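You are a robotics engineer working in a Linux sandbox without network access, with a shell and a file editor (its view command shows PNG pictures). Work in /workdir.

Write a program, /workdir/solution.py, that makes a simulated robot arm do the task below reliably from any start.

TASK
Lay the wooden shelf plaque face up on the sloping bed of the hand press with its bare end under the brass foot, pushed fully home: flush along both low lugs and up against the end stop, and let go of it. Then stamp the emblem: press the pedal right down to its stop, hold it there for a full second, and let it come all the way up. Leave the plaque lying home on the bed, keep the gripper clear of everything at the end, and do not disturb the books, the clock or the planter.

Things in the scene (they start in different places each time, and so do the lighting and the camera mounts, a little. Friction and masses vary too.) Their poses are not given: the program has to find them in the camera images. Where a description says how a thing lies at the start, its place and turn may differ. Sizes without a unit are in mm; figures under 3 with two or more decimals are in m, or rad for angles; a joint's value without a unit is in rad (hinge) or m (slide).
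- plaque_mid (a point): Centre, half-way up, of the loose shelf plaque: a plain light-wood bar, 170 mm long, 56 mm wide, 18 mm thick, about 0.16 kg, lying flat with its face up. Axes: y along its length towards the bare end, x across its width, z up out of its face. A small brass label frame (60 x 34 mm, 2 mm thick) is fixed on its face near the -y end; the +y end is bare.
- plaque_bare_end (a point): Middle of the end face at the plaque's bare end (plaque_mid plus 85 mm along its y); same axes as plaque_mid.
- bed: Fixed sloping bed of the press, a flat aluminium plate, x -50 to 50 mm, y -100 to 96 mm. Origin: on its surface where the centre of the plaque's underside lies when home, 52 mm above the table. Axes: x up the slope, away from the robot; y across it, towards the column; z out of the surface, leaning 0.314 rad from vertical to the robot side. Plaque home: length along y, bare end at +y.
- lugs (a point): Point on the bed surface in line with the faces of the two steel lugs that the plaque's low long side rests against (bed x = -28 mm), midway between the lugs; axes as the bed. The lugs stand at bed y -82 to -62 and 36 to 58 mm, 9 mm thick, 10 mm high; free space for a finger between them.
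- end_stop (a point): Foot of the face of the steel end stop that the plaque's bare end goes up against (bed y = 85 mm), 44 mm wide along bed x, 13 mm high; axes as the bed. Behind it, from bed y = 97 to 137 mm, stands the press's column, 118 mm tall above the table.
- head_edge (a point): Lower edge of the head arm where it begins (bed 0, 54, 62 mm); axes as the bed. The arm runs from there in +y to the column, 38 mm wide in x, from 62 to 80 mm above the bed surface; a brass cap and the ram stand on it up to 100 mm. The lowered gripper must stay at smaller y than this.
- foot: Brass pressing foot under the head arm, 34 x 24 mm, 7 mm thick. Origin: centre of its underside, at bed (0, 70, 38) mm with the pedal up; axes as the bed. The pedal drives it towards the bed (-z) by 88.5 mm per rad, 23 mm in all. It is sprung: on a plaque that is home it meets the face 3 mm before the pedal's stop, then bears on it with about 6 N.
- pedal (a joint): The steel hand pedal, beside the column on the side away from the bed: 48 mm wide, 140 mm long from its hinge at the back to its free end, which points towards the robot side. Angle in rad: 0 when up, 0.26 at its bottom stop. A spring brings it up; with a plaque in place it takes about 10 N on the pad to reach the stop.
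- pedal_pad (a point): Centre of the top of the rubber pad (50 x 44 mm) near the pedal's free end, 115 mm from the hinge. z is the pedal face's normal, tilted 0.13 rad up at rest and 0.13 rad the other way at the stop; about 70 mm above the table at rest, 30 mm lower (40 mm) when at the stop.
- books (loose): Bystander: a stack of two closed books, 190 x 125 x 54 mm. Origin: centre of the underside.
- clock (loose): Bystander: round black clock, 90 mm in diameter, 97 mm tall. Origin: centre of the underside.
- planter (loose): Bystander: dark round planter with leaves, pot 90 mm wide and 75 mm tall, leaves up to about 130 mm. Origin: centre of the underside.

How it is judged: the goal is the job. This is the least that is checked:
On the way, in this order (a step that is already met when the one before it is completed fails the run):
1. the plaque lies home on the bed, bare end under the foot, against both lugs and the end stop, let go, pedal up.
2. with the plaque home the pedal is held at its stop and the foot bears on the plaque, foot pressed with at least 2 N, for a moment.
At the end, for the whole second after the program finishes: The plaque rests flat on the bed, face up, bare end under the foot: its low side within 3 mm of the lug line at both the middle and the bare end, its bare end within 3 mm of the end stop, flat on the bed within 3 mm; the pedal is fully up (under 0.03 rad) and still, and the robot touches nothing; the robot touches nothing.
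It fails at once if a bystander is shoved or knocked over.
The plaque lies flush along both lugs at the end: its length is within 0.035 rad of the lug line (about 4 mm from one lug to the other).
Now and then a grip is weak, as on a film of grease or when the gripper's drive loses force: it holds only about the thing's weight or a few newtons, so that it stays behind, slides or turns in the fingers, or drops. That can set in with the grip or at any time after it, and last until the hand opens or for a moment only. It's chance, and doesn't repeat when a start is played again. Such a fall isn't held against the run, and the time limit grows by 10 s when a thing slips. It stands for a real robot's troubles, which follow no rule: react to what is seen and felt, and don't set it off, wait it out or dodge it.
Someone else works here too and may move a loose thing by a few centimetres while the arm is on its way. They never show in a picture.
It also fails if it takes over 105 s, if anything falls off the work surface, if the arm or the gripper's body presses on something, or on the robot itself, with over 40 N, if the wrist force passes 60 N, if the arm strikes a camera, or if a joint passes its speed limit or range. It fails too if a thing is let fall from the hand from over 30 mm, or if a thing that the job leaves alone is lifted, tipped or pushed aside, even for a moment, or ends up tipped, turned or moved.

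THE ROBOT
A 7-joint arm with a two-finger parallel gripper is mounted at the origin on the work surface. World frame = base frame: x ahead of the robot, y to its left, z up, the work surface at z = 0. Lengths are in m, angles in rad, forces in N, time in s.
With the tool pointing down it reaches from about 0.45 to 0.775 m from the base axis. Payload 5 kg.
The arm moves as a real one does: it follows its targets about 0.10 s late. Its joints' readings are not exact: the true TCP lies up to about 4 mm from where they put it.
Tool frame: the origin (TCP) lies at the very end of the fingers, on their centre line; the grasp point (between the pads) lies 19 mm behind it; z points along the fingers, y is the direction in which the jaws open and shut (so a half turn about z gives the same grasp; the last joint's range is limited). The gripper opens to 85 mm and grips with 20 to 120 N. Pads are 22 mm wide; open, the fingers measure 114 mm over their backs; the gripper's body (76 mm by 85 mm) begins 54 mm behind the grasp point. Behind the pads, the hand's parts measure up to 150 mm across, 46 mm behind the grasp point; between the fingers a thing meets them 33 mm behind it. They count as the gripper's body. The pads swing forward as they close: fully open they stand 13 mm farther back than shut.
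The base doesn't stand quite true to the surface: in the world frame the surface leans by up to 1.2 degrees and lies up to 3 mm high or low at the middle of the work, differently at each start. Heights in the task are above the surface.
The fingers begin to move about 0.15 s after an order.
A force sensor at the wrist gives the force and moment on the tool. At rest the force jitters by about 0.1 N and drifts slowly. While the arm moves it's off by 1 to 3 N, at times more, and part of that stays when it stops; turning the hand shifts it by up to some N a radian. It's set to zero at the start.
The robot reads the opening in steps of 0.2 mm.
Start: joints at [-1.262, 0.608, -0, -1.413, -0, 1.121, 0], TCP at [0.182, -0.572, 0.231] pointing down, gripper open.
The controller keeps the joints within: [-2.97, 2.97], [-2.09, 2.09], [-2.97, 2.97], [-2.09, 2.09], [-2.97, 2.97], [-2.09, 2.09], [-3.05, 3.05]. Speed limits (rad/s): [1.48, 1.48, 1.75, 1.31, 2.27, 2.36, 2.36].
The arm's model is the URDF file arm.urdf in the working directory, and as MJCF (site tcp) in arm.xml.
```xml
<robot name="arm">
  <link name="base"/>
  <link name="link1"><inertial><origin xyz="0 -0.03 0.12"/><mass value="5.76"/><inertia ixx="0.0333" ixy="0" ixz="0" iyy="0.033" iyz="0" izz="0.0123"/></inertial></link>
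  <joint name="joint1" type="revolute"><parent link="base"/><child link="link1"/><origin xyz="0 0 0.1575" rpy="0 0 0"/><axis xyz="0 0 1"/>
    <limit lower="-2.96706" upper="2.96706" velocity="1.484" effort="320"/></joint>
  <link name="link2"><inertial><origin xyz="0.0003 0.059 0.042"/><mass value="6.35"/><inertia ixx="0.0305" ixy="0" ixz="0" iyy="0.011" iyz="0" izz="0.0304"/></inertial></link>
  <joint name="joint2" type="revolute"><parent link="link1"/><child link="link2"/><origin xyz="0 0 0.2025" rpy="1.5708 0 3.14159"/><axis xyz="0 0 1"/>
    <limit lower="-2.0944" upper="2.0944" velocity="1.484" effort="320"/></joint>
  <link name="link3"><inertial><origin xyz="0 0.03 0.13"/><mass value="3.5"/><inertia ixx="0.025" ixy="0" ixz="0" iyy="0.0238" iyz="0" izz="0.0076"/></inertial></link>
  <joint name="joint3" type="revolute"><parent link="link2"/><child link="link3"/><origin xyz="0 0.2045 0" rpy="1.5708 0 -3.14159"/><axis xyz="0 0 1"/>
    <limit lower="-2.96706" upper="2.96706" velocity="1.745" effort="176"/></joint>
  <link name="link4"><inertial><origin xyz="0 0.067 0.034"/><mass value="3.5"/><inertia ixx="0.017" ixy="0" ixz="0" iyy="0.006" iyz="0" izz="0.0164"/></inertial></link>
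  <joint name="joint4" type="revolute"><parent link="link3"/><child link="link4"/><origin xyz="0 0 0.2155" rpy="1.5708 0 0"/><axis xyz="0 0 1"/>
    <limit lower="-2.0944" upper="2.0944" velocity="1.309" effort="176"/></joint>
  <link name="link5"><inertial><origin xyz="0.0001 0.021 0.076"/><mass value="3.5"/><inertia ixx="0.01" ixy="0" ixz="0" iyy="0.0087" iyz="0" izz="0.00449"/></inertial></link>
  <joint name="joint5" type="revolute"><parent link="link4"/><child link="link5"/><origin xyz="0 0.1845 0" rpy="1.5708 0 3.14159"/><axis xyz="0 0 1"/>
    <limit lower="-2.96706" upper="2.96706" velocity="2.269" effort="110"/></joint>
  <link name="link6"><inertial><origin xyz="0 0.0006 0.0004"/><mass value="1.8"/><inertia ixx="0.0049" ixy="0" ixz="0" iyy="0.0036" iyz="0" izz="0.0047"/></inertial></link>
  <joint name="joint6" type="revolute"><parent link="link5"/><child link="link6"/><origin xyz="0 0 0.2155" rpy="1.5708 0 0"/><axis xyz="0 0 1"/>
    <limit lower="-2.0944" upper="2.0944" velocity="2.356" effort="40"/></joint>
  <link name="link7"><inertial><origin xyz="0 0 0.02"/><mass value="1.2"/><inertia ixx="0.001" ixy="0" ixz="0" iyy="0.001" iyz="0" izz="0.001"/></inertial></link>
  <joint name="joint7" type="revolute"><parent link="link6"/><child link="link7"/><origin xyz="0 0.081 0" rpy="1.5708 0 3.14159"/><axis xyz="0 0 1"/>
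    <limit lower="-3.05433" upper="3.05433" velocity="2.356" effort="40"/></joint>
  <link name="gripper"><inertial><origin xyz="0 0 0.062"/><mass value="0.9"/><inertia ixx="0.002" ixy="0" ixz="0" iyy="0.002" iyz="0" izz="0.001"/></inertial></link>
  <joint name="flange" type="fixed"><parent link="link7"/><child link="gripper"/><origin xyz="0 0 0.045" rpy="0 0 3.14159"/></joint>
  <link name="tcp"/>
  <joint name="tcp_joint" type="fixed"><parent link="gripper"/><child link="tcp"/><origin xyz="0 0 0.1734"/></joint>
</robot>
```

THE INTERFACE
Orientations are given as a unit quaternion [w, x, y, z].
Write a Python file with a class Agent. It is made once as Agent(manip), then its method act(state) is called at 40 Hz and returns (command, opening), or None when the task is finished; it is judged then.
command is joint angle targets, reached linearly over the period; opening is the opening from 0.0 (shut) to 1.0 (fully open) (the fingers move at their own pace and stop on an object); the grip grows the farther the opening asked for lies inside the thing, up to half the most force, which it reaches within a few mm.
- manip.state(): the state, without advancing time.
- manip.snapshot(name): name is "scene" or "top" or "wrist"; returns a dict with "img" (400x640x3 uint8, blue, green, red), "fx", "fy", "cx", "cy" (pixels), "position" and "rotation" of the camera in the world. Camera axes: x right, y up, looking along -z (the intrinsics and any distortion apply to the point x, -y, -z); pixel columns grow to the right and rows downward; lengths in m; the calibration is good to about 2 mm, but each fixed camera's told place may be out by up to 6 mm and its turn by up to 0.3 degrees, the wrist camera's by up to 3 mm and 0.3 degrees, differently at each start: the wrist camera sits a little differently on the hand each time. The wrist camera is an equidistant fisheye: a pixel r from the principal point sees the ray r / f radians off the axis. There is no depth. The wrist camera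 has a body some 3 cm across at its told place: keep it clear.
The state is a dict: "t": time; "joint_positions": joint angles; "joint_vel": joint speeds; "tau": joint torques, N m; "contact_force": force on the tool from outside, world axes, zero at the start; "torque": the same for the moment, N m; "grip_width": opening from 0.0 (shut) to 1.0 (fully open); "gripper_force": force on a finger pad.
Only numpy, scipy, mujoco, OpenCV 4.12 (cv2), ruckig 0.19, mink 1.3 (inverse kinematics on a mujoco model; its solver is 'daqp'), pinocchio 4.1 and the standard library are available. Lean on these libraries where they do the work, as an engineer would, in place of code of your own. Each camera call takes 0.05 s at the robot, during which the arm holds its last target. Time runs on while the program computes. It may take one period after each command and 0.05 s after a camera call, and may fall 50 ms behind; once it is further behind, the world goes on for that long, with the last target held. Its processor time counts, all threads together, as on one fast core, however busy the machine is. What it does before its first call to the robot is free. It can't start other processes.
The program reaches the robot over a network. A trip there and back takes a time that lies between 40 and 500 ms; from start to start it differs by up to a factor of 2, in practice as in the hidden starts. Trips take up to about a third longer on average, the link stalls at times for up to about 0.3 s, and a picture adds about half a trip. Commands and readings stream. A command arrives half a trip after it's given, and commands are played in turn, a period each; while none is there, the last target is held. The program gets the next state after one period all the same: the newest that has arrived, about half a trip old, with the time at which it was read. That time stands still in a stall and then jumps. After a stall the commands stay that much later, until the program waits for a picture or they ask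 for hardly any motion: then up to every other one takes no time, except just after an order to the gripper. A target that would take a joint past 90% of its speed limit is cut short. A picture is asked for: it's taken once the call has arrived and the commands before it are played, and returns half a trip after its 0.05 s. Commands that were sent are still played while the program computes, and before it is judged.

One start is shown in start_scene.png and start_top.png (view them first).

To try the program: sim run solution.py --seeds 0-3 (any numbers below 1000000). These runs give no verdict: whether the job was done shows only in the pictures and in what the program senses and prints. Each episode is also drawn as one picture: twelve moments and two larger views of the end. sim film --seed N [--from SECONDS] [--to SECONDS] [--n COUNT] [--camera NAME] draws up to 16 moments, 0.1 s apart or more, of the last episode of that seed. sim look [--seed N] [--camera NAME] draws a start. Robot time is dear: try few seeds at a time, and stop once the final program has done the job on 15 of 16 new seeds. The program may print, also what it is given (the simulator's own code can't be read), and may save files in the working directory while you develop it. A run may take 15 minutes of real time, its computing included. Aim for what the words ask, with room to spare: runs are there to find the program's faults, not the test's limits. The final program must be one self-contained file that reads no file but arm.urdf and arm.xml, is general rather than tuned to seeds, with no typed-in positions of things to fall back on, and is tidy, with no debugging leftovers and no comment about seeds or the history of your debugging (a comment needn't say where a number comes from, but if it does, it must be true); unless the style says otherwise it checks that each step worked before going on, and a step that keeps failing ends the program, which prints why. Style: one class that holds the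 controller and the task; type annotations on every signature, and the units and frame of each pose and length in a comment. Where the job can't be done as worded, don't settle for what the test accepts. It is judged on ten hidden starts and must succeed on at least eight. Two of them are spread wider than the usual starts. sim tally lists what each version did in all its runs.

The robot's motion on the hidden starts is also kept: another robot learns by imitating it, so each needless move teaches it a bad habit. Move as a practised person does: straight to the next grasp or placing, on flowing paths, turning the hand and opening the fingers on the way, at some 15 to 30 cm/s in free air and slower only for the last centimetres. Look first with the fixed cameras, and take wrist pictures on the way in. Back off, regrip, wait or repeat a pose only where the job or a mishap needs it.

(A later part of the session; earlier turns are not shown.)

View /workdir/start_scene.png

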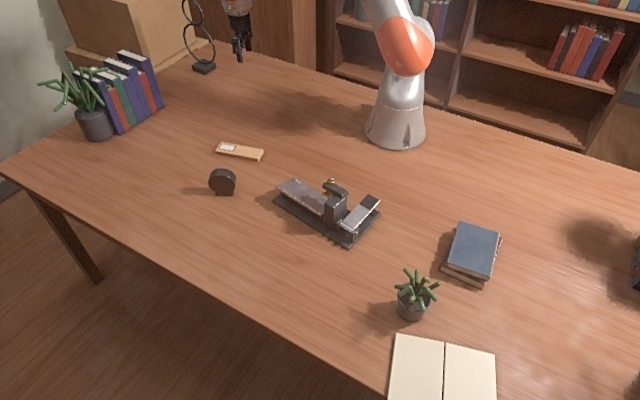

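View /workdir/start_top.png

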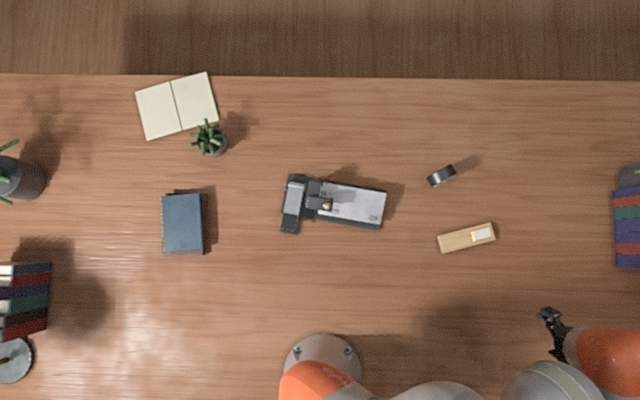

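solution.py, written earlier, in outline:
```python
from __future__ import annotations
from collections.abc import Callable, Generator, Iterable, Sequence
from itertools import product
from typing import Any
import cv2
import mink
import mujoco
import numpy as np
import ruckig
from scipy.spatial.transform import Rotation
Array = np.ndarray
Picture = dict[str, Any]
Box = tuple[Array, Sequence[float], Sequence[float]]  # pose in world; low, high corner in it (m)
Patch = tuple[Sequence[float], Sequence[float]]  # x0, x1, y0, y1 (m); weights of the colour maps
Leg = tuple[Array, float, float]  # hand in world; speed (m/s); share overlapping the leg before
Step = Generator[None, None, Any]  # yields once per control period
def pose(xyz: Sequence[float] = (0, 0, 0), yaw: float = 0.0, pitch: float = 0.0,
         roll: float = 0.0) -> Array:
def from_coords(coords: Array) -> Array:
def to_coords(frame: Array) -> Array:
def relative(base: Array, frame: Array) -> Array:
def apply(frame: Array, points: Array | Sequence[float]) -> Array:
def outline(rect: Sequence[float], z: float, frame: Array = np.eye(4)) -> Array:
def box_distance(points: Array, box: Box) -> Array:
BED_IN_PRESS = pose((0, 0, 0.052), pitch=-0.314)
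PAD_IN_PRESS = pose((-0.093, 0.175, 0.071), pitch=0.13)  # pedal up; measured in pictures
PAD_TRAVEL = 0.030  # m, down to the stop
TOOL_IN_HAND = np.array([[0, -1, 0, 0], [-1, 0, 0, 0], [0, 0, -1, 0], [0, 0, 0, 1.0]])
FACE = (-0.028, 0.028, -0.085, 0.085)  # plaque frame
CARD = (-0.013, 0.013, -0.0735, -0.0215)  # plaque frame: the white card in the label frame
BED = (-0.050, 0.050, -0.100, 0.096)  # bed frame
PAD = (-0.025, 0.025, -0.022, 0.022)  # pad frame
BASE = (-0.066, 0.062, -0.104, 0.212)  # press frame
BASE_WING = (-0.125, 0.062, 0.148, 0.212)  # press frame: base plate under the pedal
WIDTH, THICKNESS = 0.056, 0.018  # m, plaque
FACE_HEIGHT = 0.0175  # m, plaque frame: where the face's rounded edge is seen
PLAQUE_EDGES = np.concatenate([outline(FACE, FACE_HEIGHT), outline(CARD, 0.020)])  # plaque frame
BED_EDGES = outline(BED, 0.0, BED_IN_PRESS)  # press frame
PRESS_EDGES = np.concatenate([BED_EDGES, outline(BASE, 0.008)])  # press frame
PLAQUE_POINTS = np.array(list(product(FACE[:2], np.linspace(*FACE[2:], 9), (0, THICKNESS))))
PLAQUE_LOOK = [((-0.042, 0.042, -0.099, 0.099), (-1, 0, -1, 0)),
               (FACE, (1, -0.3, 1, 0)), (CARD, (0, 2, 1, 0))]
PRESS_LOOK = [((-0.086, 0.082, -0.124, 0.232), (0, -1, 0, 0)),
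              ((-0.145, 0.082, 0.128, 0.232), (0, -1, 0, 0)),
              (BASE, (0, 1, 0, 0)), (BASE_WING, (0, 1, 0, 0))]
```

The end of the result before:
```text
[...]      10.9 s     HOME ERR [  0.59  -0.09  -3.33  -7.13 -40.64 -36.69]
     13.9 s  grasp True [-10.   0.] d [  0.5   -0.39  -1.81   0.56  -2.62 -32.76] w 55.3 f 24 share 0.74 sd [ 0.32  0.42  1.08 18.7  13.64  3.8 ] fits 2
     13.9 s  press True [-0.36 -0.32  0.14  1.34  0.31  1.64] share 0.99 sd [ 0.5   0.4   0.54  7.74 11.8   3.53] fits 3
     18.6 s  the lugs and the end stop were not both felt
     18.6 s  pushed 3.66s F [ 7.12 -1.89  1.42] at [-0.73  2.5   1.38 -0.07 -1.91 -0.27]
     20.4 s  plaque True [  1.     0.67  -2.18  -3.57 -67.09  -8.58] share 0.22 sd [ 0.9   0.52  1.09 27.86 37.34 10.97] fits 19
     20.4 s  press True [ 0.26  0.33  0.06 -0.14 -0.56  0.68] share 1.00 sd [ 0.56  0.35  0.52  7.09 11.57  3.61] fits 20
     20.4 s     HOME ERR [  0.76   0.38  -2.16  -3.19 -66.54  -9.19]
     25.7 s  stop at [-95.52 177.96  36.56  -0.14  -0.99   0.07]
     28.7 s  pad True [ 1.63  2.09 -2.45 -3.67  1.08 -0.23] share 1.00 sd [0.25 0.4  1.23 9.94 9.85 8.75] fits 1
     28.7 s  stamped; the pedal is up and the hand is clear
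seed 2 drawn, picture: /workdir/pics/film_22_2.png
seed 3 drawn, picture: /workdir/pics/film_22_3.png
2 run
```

```bash
cd /workdir; cat > dev/v.py <<'E'
import sys,pickle,glob;sys.path.insert(0,'.')
from solution import *
np.set_printoptions(suppress=True,precision=1,linewidth=200)
f=glob.glob(f'data/run_*{sys.argv[1]}.pkl')[0];log,pics=pickle.load(open(f,'rb'))
ims=[c['img'][:,120:500] for c in pics if c['fisheye']]
ims=[cv2.resize(i,None,fx=1.6,fy=1.6,interpolation=2) for i in ims]
while len(ims)%3: ims.append(ims[0]*0)
cv2.imwrite('pics/m.png',np.vstack([np.hstack(ims[i:i+3]) for i in range(0,len(ims),3)]))
if len(sys.argv)>2:
    class M:
        def state(s):return log[0][3]
    a=Agent(M())
    for tag,x,op,st,P,jl in log[::int(sys.argv[4]) if len(sys.argv)>4 else 4]:
        if float(sys.argv[2])<st['t']<float(sys.argv[3]):
            a.state=st;B=P@BED_IN_PRESS if tag not in('stamp','hold_down') else P
            print(tag,'%.2f'%st['t'],relative(B,from_coords(x))[:3,3]*1e3,relative(B,a.hand())[:3,3]*1e3,st['contact_force']@B[:3,:3],st['torque']@B[:3,:3]*10,'%.1f %.1f %.1f'%(op*1e3,st['grip_width']*85,st['gripper_force']))
E
python dev/v.py 100536221 3.5 10
```

View /workdir/pics/m.png

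```text
pick 3.52 [-227.2 -213.2   60.4] [-218.8 -223.2   70.5] [ 0.  -0.9 -0.2] [-0.1  0.   0.2] 80.0 79.9 0.0
pick 3.60 [-233.2 -206.6   52.3] [-218.8 -223.2   70.5] [-0.1 -0.9 -0.2] [-0.1 -0.   0.1] 80.0 79.9 0.0
pick 3.71 [-238.6 -202.4   42.1] [-219.  -223.    70.3] [ 0.4 -1.1  0.1] [-0.1 -0.2  0.1] 80.0 79.9 0.0
pick 3.80 [-242.3 -201.4   31.9] [-220.4 -221.3   68.5] [ 1.  -1.1  0.4] [-0.4 -0.3  0.1] 80.0 79.9 0.0
pick 3.88 [-244.9 -201.4   23.7] [-223.6 -217.5   64.6] [ 0.4 -1.   0.4] [-0.3 -0.2  0.1] 80.0 79.9 0.0
pick 3.98 [-246.  -201.4   20.3] [-229.  -211.2   57.9] [ 0.5 -1.3  0.5] [-0.   0.1  0.2] 80.0 79.9 0.0
pick 4.08 [-246.1 -201.4   20. ] [-234.8 -205.3   49.1] [-0.2 -0.1  0.4] [0.2 0.3 0.1] 53.5 79.9 0.0
pick 4.17 [-246.  -201.4   20.2] [-238.9 -202.6   40.7] [-0.  -0.1 -0.5] [0.2 0.2 0. ] 53.5 79.9 0.0
pick 4.32 [-245.9 -201.4   20.3] [-243.9 -201.4   26.8] [ 0.1 -0.9 -1. ] [-0.   0.1 -0. ] 53.5 79.9 0.0
pick 4.41 [-245.9 -201.4   20.5] [-245.5 -201.4   22. ] [-0.2 -0.6 -1.1] [-0.1  0.1  0. ] 53.5 79.9 0.0
pick 4.49 [-245.8 -201.4   20.7] [-246.  -201.4   20.4] [-0.  -0.6 -0.3] [-0.1  0.1 -0.1] 53.5 79.9 0.0
pick 4.59 [-245.8 -201.4   20.9] [-246.  -201.4   20.2] [ 0.1 -0.8 -0.2] [-0.   0.2  0.1] 53.5 76.5 0.0
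pick 4.70 [-245.8 -201.4   20.9] [-246.  -201.4   20.3] [ 0.1 -0.6  0.1] [-0.1  0.1  0.1] 53.5 61.6 0.0
place 4.80 [-245.7 -201.4   21.2] [-245.8 -201.4   20.7] [ 1.5  1.  13.3] [ 2.8  4.8 -1.4] 53.5 54.4 50.6
place 4.91 [-243.9 -201.    24.6] [-245.8 -201.4   20.8] [ 0.  -0.3  1.9] [ 0.1  0.8 -0.4] 53.5 54.4 50.9
place 5.01 [-236.1 -198.    33.5] [-245.8 -201.4   20.8] [-0.5 -0.7 -1.2] [-0.2  0.1  0.2] 53.5 54.4 51.0
place 5.12 [-220.3 -190.8   46.5] [-245.8 -201.4   20.9] [-0.3 -0.8 -1.2] [-0.1  0.1  0.2] 53.5 54.4 51.0
place 5.22 [-197.6 -179.5   59.7] [-245.6 -201.4   21.4] [-0.8 -1.  -1.9] [-0.4  0.1  0.1] 53.5 54.4 51.0
place 5.31 [-171.3 -165.1   69.3] [-244.1 -200.9   24.2] [-1.1 -1.5 -2.9] [-0.4  0.5  0.2] 53.5 54.4 51.0
place 5.39 [-146.  -150.1   72.5] [-239.  -199.    30.4] [-1.7 -1.6 -2.3] [-0.6  0.8  0.3] 53.5 54.4 51.0
place 5.51 [-122.8 -135.1   68.9] [-223.1 -192.1   43.9] [-2.2 -2.  -2.5] [-0.6  1.   0.2] 53.5 54.4 51.0
place 5.58 [-100.6 -120.1   62.1] [-207.7 -184.8   53.7] [-1.2 -1.8 -1.2] [-0.6  1.1  0.1] 53.5 54.4 51.0
place 5.68 [ -78.6 -105.    54.9] [-182.9 -171.9   64.8] [-0.7 -0.7  0.7] [-0.   0.8  0.1] 53.5 54.4 51.0
place 5.79 [-56.6 -90.   47.8] [-155.1 -156.    71. ] [-0.4 -0.7 -0.4] [ 0.4  0.8 -0.1] 53.5 54.4 51.0
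place 5.89 [-35.1 -75.3  40.8] [-131.1 -141.    69.9] [-0.6  0.7  0.4] [ 0.6  1.1 -0.2] 53.5 54.4 51.0
place 5.97 [-17.1 -63.   34.9] [-112.4 -128.4   65.5] [ 0.2  0.6 -1.1] [ 0.5  1.3 -0.2] 53.5 54.4 51.0
place 6.10 [ -5.1 -54.8  31. ] [ -84.9 -109.6   56.9] [-0.  -1.  -1.2] [ 0.5  1.8 -0. ] 53.5 54.4 51.0
place 6.13 [  0.8 -50.8  29.1] [ -77.6 -104.5   54.5] [-0.  -1.6 -1.3] [ 0.5  1.9 -0. ] 53.5 54.4 51.0
place 6.30 [  2.  -50.   28.7] [-41.3 -79.7  42.8] [-0.5  0.6 -1.1] [ 0.6  2.1 -0.1] 53.5 54.4 51.0
place 6.38 [  2.  -50.   28.7] [-25.3 -68.7  37.5] [ 0.6  0.9 -2. ] [0.7 2.  0. ] 53.5 54.4 51.0
place 7.48 [  1.7 -52.9  30.3] [  1.7 -52.9  30.4] [-0.6 -0.4 -1.2] [-0.1  3.1  0.2] 53.5 54.4 51.0
place 7.58 [  2.  -52.6  28. ] [  1.7 -52.9  30.4] [-0.6 -0.3 -1.2] [-0.1  3.1  0.1] 53.5 54.4 51.0
place 7.66 [  2.7 -51.4  20.7] [  1.7 -52.9  30.4] [-0.5 -0.3 -1.2] [-0.2  3.1  0.1] 53.5 54.4 51.0
place 7.76 [  3.6 -50.1  11.8] [  1.7 -52.9  30.4] [-0.5 -0.3 -1. ] [-0.1  3.1  0. ] 53.5 54.4 51.0
place 7.85 [  4.2 -47.6   5.6] [  1.7 -52.9  30.1] [-0.5 -0.6 -1.1] [-0.2  3.   0. ] 53.5 54.4 51.0
place 7.97 [  4.1 -40.5   4. ] [  2.  -52.7  28.1] [-0.2 -0.7  0.1] [-0.3  3.1  0. ] 53.5 54.4 51.0
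place 8.03 [  3.8 -29.7   3.7] [  2.4 -52.3  24.9] [-0.3 -0.6  0.5] [-0.3  3.1  0.1] 53.5 54.4 51.0
place 8.13 [  3.6 -19.4   3.4] [  3.2 -51.   16.4] [-0.7 -0.9 -1. ] [ 0.2  3.6 -0.1] 53.5 54.4 51.0
place 8.25 [  3.3 -14.    3.2] [  3.7 -48.6   7.9] [-1.1 -0.3 -2. ] [ 0.1  3.9 -0.1] 53.5 54.4 51.0
place 8.34 [  2.2 -12.2   3. ] [  3.9 -43.8   4.9] [-1.  -3.5  5.7] [ 1.5  3.5 -0.2] 53.5 54.4 51.8
place 8.44 [  0.9 -10.9   2.6] [  4.1 -34.7   4.1] [-1.  -5.  16.1] [-2.3  1.6 -0.5] 53.5 54.4 52.9
place 8.57 [  0.1 -10.1   2.4] [  4.3 -22.2   3.9] [-0.6 -6.1 25.4] [-8.2 -1.1 -0.5] 53.5 54.4 54.1
push_home 8.65 [ -0.  -10.1   2.5] [  4.3 -16.6   3.9] [-0.5 -6.8 30.5] [-10.7  -2.7  -0.6] 53.5 54.4 54.6
push_home 8.77 [ -0.1 -10.1   2.6] [  3.7 -13.4   3.8] [ 1.4 -8.6 37. ] [-13.7  -9.7  -0.5] 53.5 54.4 55.4
push_home 8.86 [ -0.2 -10.1   2.8] [  3.1 -12.2   3.7] [ 3.4 -9.8 43.3] [-16.1 -15.6  -0.6] 53.5 54.4 56.1
release 8.96 [ -0.3 -10.1   2.8] [  2.5 -11.3   3.6] [  4.4 -10.3  47.1] [-17.7 -18.4  -0.6] 72.0 54.4 56.5
release 9.04 [ -0.3 -10.1   2.8] [  2.3 -11.1   3.6] [ 5.1 -9.  44.1] [-14.7 -19.4  -0.5] 72.0 54.4 56.2
release 9.10 [ -0.3 -10.1   2.8] [  2.2 -10.9   3.6] [ 5.6 -8.2 41.9] [-12.9 -19.5  -0.6] 72.0 54.4 56.0
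release 9.28 [ -0.3 -10.1   2.8] [  1.9 -10.8   3.7] [ 6.7 -7.1 33.3] [ -9.4 -20.3  -0.9] 72.0 54.4 55.0
release 9.35 [ -0.3 -10.1   2.8] [  1.8 -10.8   3.7] [ 7.1 -7.1 31.5] [ -9.5 -20.7  -1.4] 72.0 54.4 54.8
release 9.41 [ -0.3 -10.1   2.8] [  1.6 -10.8   3.7] [ 0.4 -4.3  0.6] [-3.9  2.4 -1. ] 72.0 55.9 3.9
inspect 9.53 [ -0.2 -10.1   3.2] [ -0.2 -10.1   2.9] [ 0.  -0.2  0.2] [ 0.5  3.4 -0.1] 72.0 71.5 0.0
inspect 9.68 [ -0.2 -10.1   6.9] [ -0.2 -10.1   2.8] [ 0.2 -0.5 -0. ] [ 0.6  3.4 -0.1] 72.0 71.9 0.0
inspect 9.78 [ -0.1 -10.2  17. ] [ -0.2 -10.1   2.8] [ 0.1 -0.3  0.1] [ 0.5  3.3 -0.1] 72.0 71.9 0.0
inspect 9.88 [  0.1 -10.2  30.5] [ -0.3 -10.1   2.8] [ 0.2 -0.4  0.1] [ 0.5  3.3 -0.1] 72.0 71.9 0.0
inspect 9.98 [  0.3 -10.3  42.8] [ -0.3 -10.1   3.1] [ 0.  -0.5 -0.6] [ 0.5  3.3 -0.1] 72.0 71.9 0.0
```

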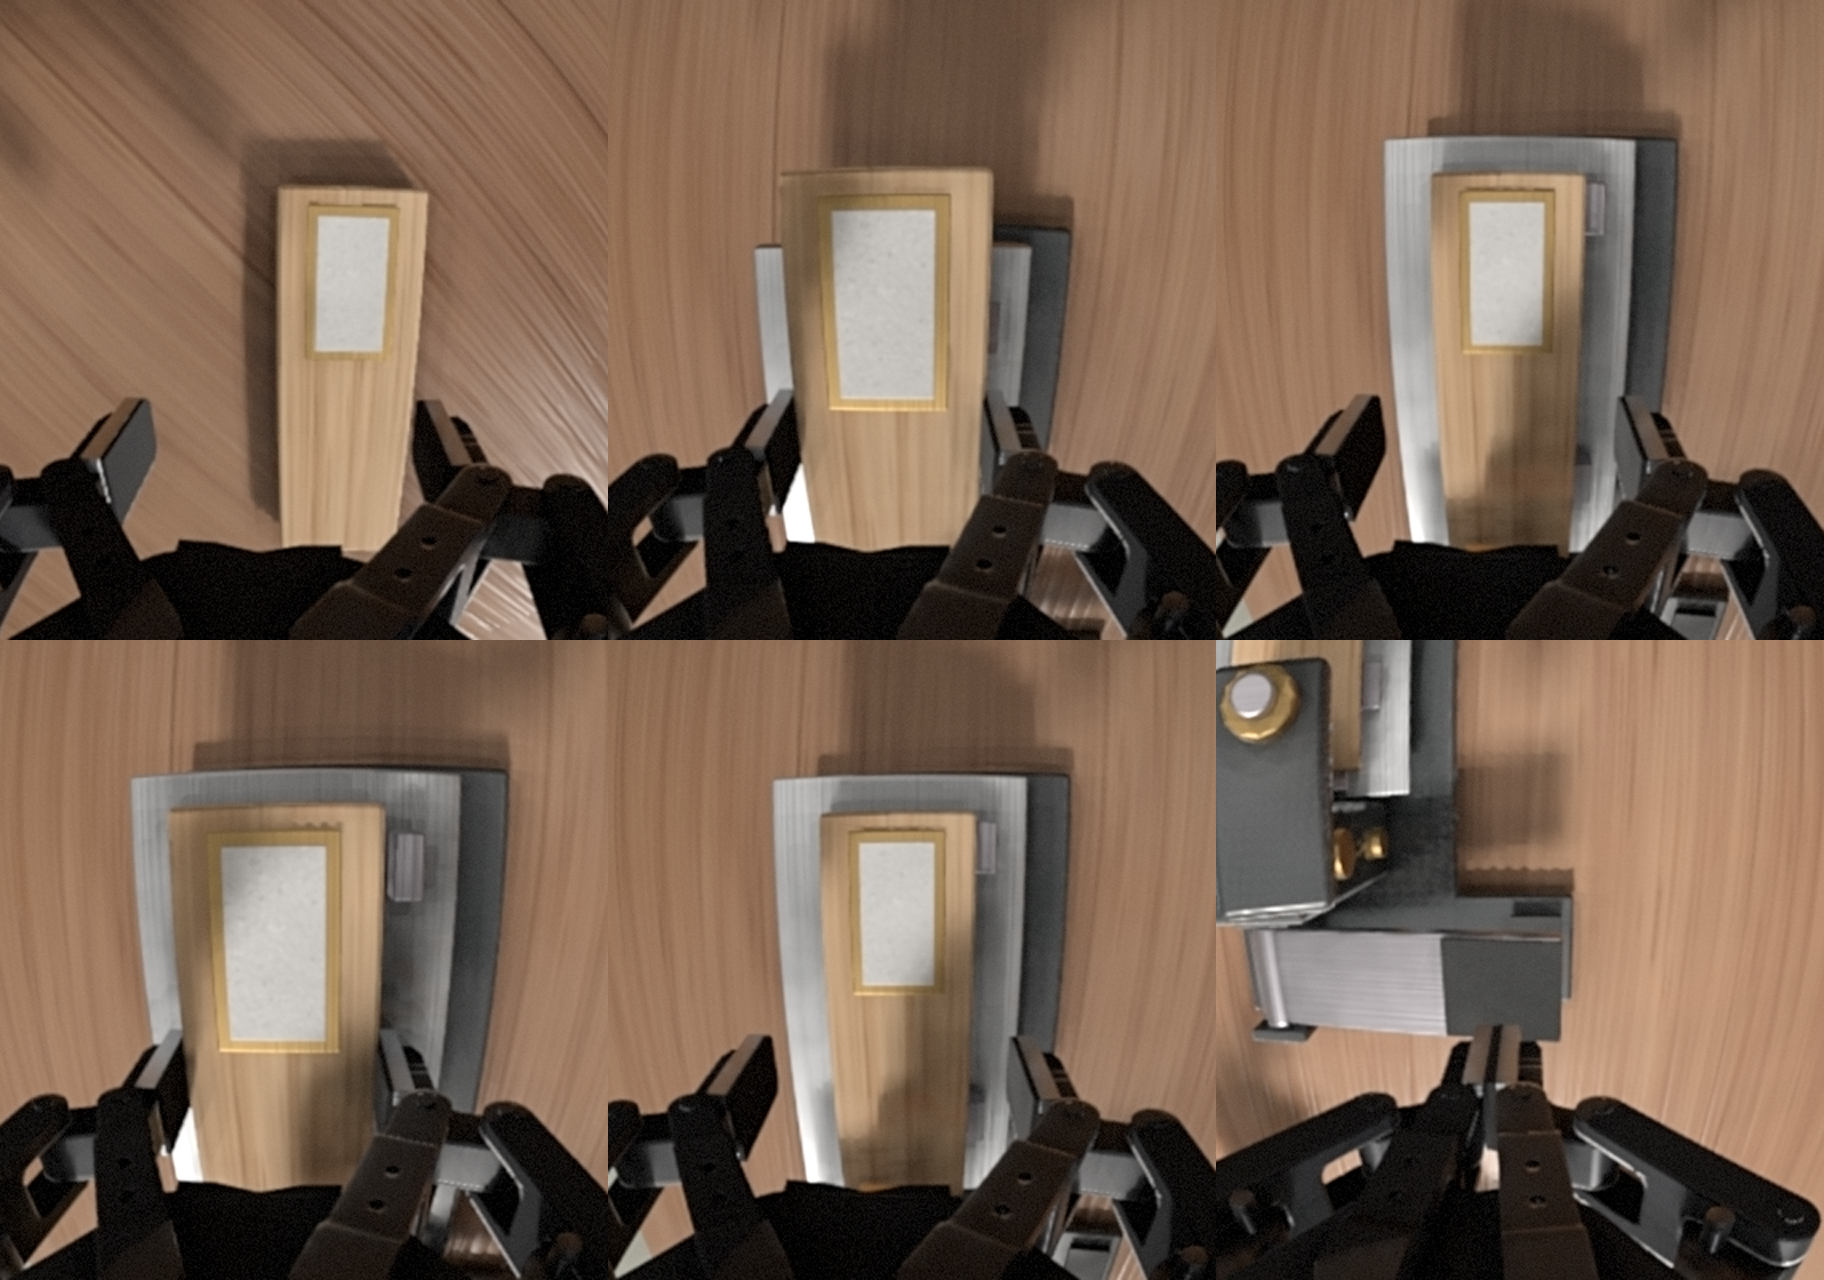

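```bash
cd /workdir; cat > dev/e.py <<'E'
import sys,pickle,glob;sys.path.insert(0,'.')
from solution import *
import solution as S
np.set_printoptions(suppress=True,precision=1,linewidth=200)
out=[]
for f in sorted(glob.glob('data/run_*'))[:2]:
    log,pics=pickle.load(open(f,'rb'))
    class M:
        def state(s):return log[0][3]
    a=Agent(M())
    for c in pics[2:4]:
        p=prepare(c,True);a.state=c['state']
        K=a.hand()@np.linalg.inv(c['grasp']) if c['tag']=='place' else c['plaque']
        K,sh,_=fit_edges(p,outline(CARD,.02),K,(.003,.003,.002,.003,.003,.01),p['screens'])
        X,Y=np.meshgrid(np.arange(-.035,.035,.00015),np.arange(-.092,.06,.00015))
        o=sample(c['img'],project(p,apply(K,np.stack([X,Y,0*X+.018],-1))))
        for x in(-.028,.028):o[::8,int((x+.035)/.00015)]=(0,255,0)
        o[int(.007/.00015),::8]=(0,255,0);out.append(o)
cv2.imwrite('pics/m.png',np.hstack(out))
E
python dev/e.py
```

View /workdir/pics/m.png

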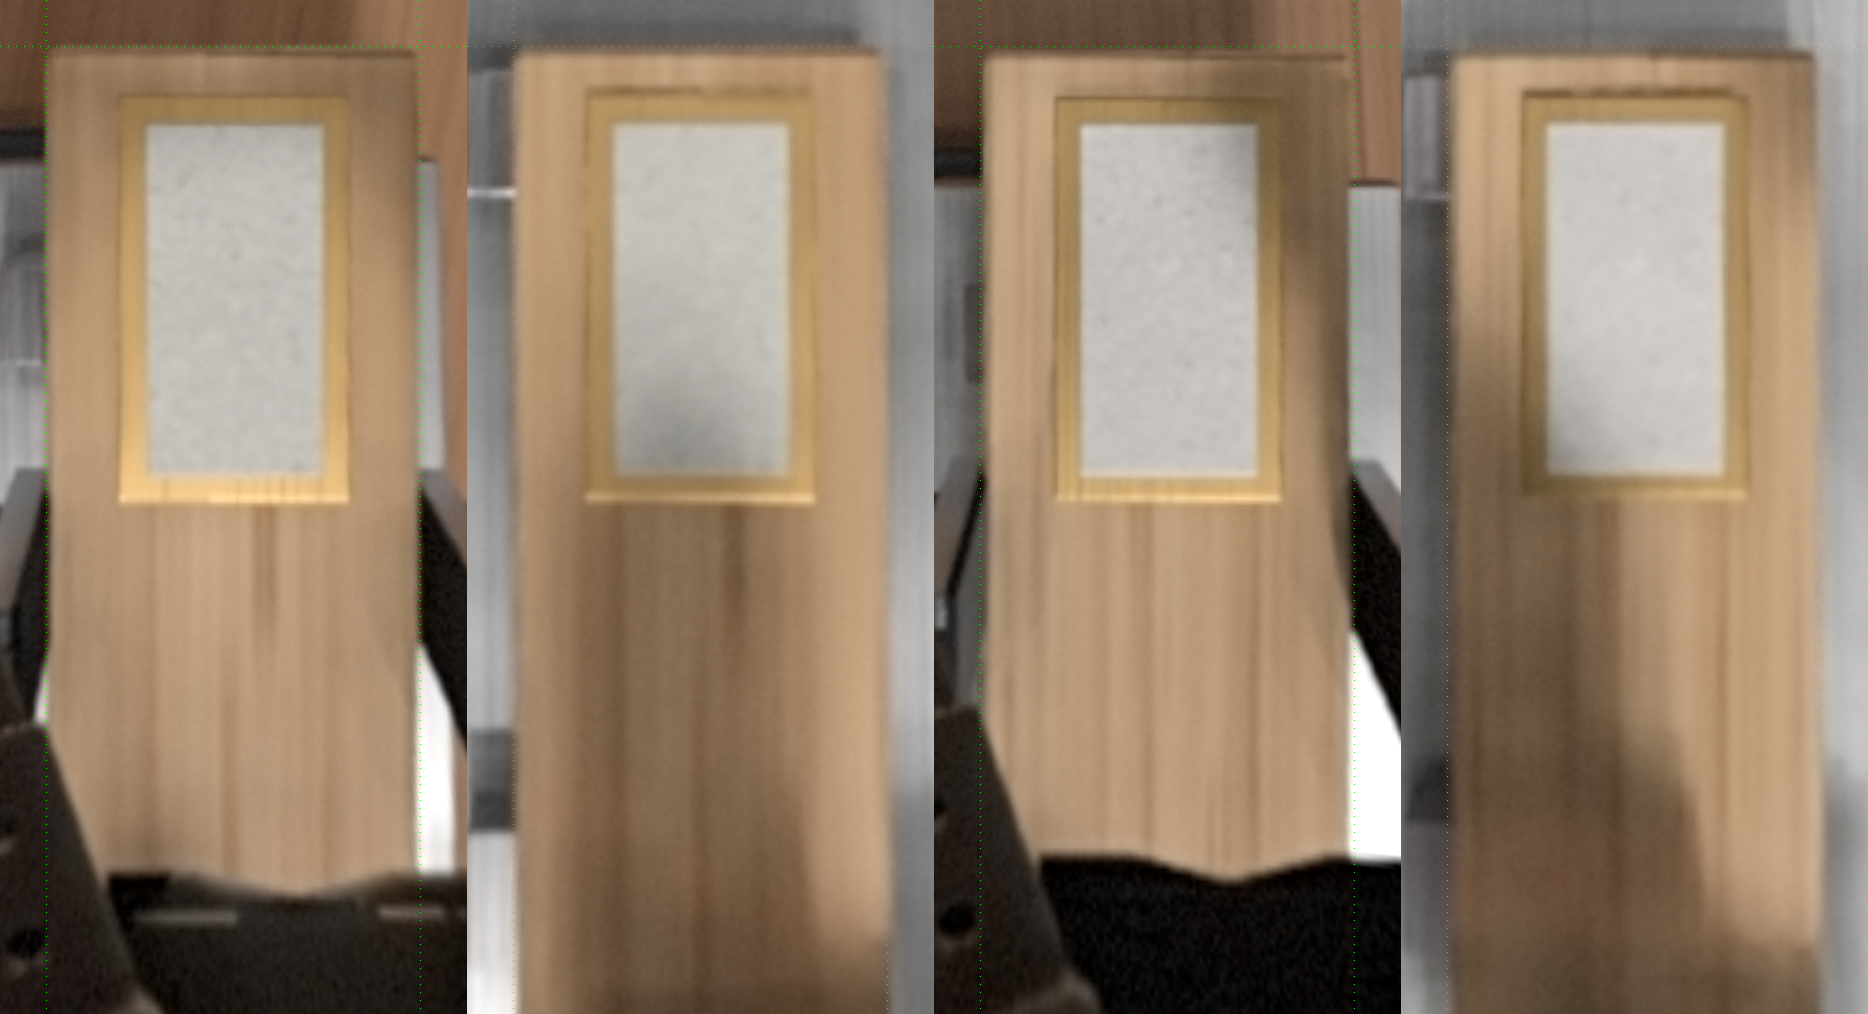

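```bash
cd /workdir; python dev/v.py 100536221 11 19 6 | cut -c1-150 | head -40; cat > dev/e.py <<'E'
import sys,pickle,glob;sys.path.insert(0,'.')
from solution import *
import solution as S
np.set_printoptions(suppress=True,precision=1,linewidth=200)
for f in sorted(glob.glob('data/run_*')):
    log,pics=pickle.load(open(f,'rb'));print(f)
    class M:
        def state(s):return log[0][3]
    a=Agent(M())
    for c in pics[1:]:
        if c['tag']=='stamp':continue
        p=prepare(c,True);a.state=c['state'];a.press=c['press'];a.plaque=c['plaque']
        if c['tag']=='place': K=a.hand()@np.linalg.inv(c['grasp'])
        elif a.is_on_press(): a.measure_press(p,a.plaque);K=a.bed()
        else: a.measure_plaque(p);K=a.plaque
        row=[]
        for E,sg in((outline(CARD,.02),(.003,.003,.003,1e-4,1e-4,.02)),(np.concatenate([outline(CARD,.02)]*6),(.003,.003,.003,.05,.01,.02)),(np.concatenate([outline((-.0277,.0277,-.0847,.0847),.0175),outline(CARD,.02)]),(.003,.003,.003,.03,.005,.02))):
            K2,sh,_=fit_edges(p,E,K,sg,p['screens']);row.append(f'{to_coords(relative(K,K2))*1e3} {sh:.2f}')
        print(c['tag'][:5],int(a.is_on_press()),*row)
E
python dev/e.py
```

```text
pick 11.42 [  0.3 -10.   47.7] [  0.4 -10.1  50.4] [ 0.  -0.3 -0.3] [ 0.5  3.3 -0.2] 80.0 71.9 0.0
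pick 11.54 [-0.3 -9.4 35.6] [  0.4 -10.1  50.4] [ 0.  -0.3 -0.2] [ 0.5  3.3 -0.1] 80.0 71.9 0.0
pick 11.69 [-0.3 -9.3 18.7] [  0.4 -10.1  50.1] [ 0.2 -0.   0.2] [ 0.5  3.4 -0.2] 80.0 71.9 0.0
pick 11.88 [ 0.2 -9.8  4.3] [ 0.4 -9.8 45.7] [0.7 0.1 0.8] [ 0.4  3.2 -0.1] 80.0 79.9 0.0
pick 12.01 [  0.4 -10.   -1.4] [-0.1 -9.3 35.4] [ 0.1 -0.2 -0. ] [ 0.4  3.6 -0.2] 80.0 79.9 0.0
pick 12.16 [  0.4 -10.   -1.3] [-0.3 -9.3 19.3] [-0.2 -0.5 -0.1] [ 0.3  3.9 -0.1] 53.5 79.9 0.0
pick 12.26 [  0.4 -10.   -1. ] [-0.  -9.7  9.2] [ 0.1 -0.   0.3] [ 0.3  3.9 -0.1] 53.5 79.9 0.0
pick 12.47 [  0.4 -10.   -0.7] [  0.3 -10.   -1.1] [-0.2 -0.4 -0.3] [ 0.3  3.9 -0.1] 53.5 79.9 0.0
pick 12.62 [  0.4 -10.   -0.5] [  0.4 -10.   -1.2] [ 0.  -0.2 -0. ] [ 0.4  3.8 -0.1] 53.5 71.1 0.0
place 12.78 [  0.4 -10.   -0.4] [  0.4 -10.   -0.7] [-3.4  0.5 14.8] [ 0.8 12.   0.5] 53.5 54.6 54.8
place 12.93 [  0.4 -10.    2.3] [  0.4 -10.   -0.6] [-0.8 -0.1  3. ] [0.1 6.2 0.3] 53.5 54.4 55.1
place 13.08 [  2.1 -11.9   4. ] [  0.4 -10.   -0.5] [-0.5 -0.4 -0. ] [-0.1  4.8  0.2] 53.5 55.3 24.3
place 13.19 [  3.9 -13.9   5.4] [  0.3 -10.   -0.4] [-0.3 -0.6 -0.9] [-0.3  4.5  0.2] 53.5 55.3 23.7
place 13.36 [  4.  -14.    5.5] [  0.3 -10.    1.9] [-0.8  0.2 -0.9] [ 0.6  4.9 -0. ] 53.5 55.3 23.5
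place 14.36 [  4.3 -13.7   5. ] [  4.2 -13.6   5.3] [-0.4 -0.1 -1.1] [-0.1  4.1  0.1] 53.5 55.3 23.5
place 14.54 [  4.5 -14.2   3.2] [  4.2 -13.6   5.3] [-0.5 -0.1 -1.2] [-0.2  4.2  0.1] 53.5 55.3 23.5
place 14.68 [  3.9 -13.8   2.1] [  4.2 -13.5   5.2] [-0.4 -0.1 -1.1] [-0.2  4.2 -0. ] 53.5 55.3 23.5
place 14.82 [  2.4 -12.3   1.4] [  4.3 -13.9   4.6] [-0.5 -0.1 -1.2] [-0.1  4.1 -0.1] 53.5 55.3 23.5
place 14.93 [  0.4 -10.4   0.9] [  4.3 -14.1   3.8] [-0.6 -0.5 -0.9] [ 0.   4.1 -0.1] 53.5 55.3 23.5
push_home 15.13 [  0.1 -10.1   0.9] [  3.9 -13.8   2.2] [-0.3 -0.1 -1.1] [ 0.3  4.2 -0.1] 53.5 55.3 23.5
push_home 15.29 [ -0.1 -10.    0.9] [  3.  -13.    1.6] [-0.3 -0.3 -1. ] [ 0.3  4.2 -0.1] 53.5 55.3 23.5
push_home 15.43 [-0.3 -9.8  0.9] [  2.2 -12.2   1.4] [-0.  -0.2 -1.1] [ 0.1  4.  -0.1] 53.5 55.3 23.5
push_home 15.56 [-0.5 -9.7  0.9] [  0.6 -10.7   1. ] [-0.3 -0.2 -1.3] [ 0.3  4.3 -0.1] 53.5 55.3 23.5
push_home 15.72 [-0.7 -9.6  0.9] [  0.  -10.1   0.9] [ 1.4 -0.7 -1.1] [-0.5  0.8 -0.8] 53.5 55.3 23.5
push_home 15.90 [-0.8 -9.4  0.9] [-0.1 -9.8  0.9] [ 3.3 -1.1 -1.1] [-1.6 -3.4 -0.5] 53.5 55.3 23.5
push_home 16.04 [-0.9 -9.3  0.9] [-0.1 -9.7  1. ] [ 4.4 -1.5 -0.8] [-2.1 -5.6 -0.4] 53.5 55.3 23.5
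push_home 16.20 [-0.9 -9.2  0.9] [-0.1 -9.6  1. ] [ 5.2 -1.7 -0.8] [-2.4 -7.3 -0.5] 53.5 55.3 23.5
push_home 16.35 [-1.  -9.1  0.9] [-0.2 -9.5  1. ] [ 5.8 -1.8 -0.8] [-2.7 -8.3 -0.4] 53.5 55.3 23.5
push_home 16.43 [-1.  -9.   0.9] [-0.2 -9.5  1. ] [ 5.8 -1.9 -0.9] [-2.8 -8.9 -0.4] 53.5 55.3 23.4
push_home 16.62 [-1.  -8.9  0.9] [-0.2 -9.3  1.1] [ 6.2 -2.  -0.6] [-2.9 -9.6 -0.4] 53.5 55.3 23.4
push_home 16.79 [-1.  -8.7  0.9] [-0.2 -9.2  1.1] [ 6.3 -1.9 -0.5] [-2.9 -9.8 -0.2] 53.5 55.3 23.4
push_home 16.96 [-1.  -8.6  0.9] [-0.2 -9.1  1.1] [ 6.4 -1.9 -0.1] [-2.9 -9.9 -0.2] 53.5 55.3 23.5
push_home 17.09 [-1.  -8.5  0.9] [-0.2 -9.   1.1] [ 6.4 -1.8  0. ] [ -2.9 -10.   -0.2] 53.5 55.3 23.4
push_home 17.23 [-1.  -8.4  0.9] [-0.2 -8.9  1.1] [ 6.6 -2.   0.1] [ -2.9 -10.   -0.2] 53.5 55.3 23.5
push_home 17.40 [-1.  -8.3  0.9] [-0.2 -8.8  1.1] [ 6.3 -1.9 -0. ] [ -2.9 -10.   -0.2] 53.5 55.3 23.5
push_home 17.55 [-1.  -8.2  0.9] [-0.2 -8.7  1.1] [ 6.4 -2.   0.2] [ -3.  -10.1  -0.2] 53.5 55.3 23.7
push_home 17.70 [-1.  -8.1  0.9] [-0.2 -8.5  1.1] [ 6.6 -1.9  0.2] [ -3.  -10.1  -0.2] 53.5 55.3 23.8
push_home 17.82 [-1.1 -8.   0.9] [-0.2 -8.4  1.1] [ 6.4 -1.7  0. ] [ -2.9 -10.2  -0.1] 53.5 55.3 23.8
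push_home 17.96 [-1.1 -7.9  0.9] [-0.2 -8.3  1.1] [ 6.6 -1.9  0.2] [ -3.  -10.2  -0.1] 53.5 55.3 23.8
push_home 18.12 [-1.1 -7.7  0.9] [-0.2 -8.2  1.1] [ 6.5 -1.9  0.2] [ -2.9 -10.2  -0.1] 53.5 55.3 23.8
data/run_1799215876095113613.pkl
inspe 0 [ 0.2  0.  -0.7  0.6 -0.  -0. ] 1.00 [ 0.2 -0.1 -0.9 -0.1 -1.2 -7.1] 1.00 [-0.2 -0.3  1.4 -2.2 -0.3 -8.4] 0.97
place 0 [-0.8  0.2 -2.  -3.5 -0.  -0. ] 1.00 [-0.8  0.1 -2.2 -4.2  0.6 -6.3] 1.00 [ -0.8  -0.5  -1.4  -7.6   0.3 -12.9] 0.98
inspe 1 [ 0.2 -0.6  0.3 -2.3  0.   0. ] 1.00 [ 0.2 -0.3  0.8 -1.9 -1.3 16.5] 1.00 [ 0.1  0.4  1.4 -3.1 -0.2  4. ] 0.87
hold_ 1 [-0. -0. -0. -0.  0.  0.] 0.00 [-0. -0. -0. -0.  0.  0.] 0.00 [ 0.  -0.5  0.9  2.5 -0.1  5.4] 0.46
data/run_1799215876100536221.pkl
inspe 0 [ 0.1 -0.4  1.2 -1.6  0.  -0. ] 1.00 [  0.1  -0.7   1.2  -0.9   0.2 -11.7] 1.00 [ 0.1 -0.3  1.2 -0.9 -0.2  0.4] 0.97
place 0 [-0.5 -0.8  0.1 -4.7 -0.   0. ] 1.00 [-0.4 -0.8  0.1 -4.8 -1.8  1.5] 1.00 [-0.3  0.1 -1.3 -7.8  0.5 -9.5] 0.77
inspe 1 [-0.7 -0.8  2.3 -0.  -0.  -0. ] 1.00 [ -0.7  -1.5   1.8  -1.5  -1.7 -29.2] 1.00 [-0.2  0.2 -0.3 -3.3 -0.1 -6.5] 0.88
place 1 [-0.3 -1.9  2.9 -3.1  0.   0. ] 1.00 [-0.4 -1.3  4.  -0.4 -2.2 31.2] 1.00 [-0.1 -0.7  1.3 -6.4  0.3 -0.1] 0.84
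inspe 1 [-0.7 -0.8  2.1  0.  -0.  -0. ] 1.00 [ -0.6  -1.5   1.7  -2.5  -2.8 -28.8] 1.00 [ -0.2  -0.   -0.   -5.1  -0.3 -13.7] 0.87
hold_ 1 [ 0.  0.  0. -0.  0. -0.] 0.00 [ 0.  0.  0. -0.  0. -0.] 0.00 [ 0.  -0.4  0.5  1.4 -0.   4. ] 0.46
```

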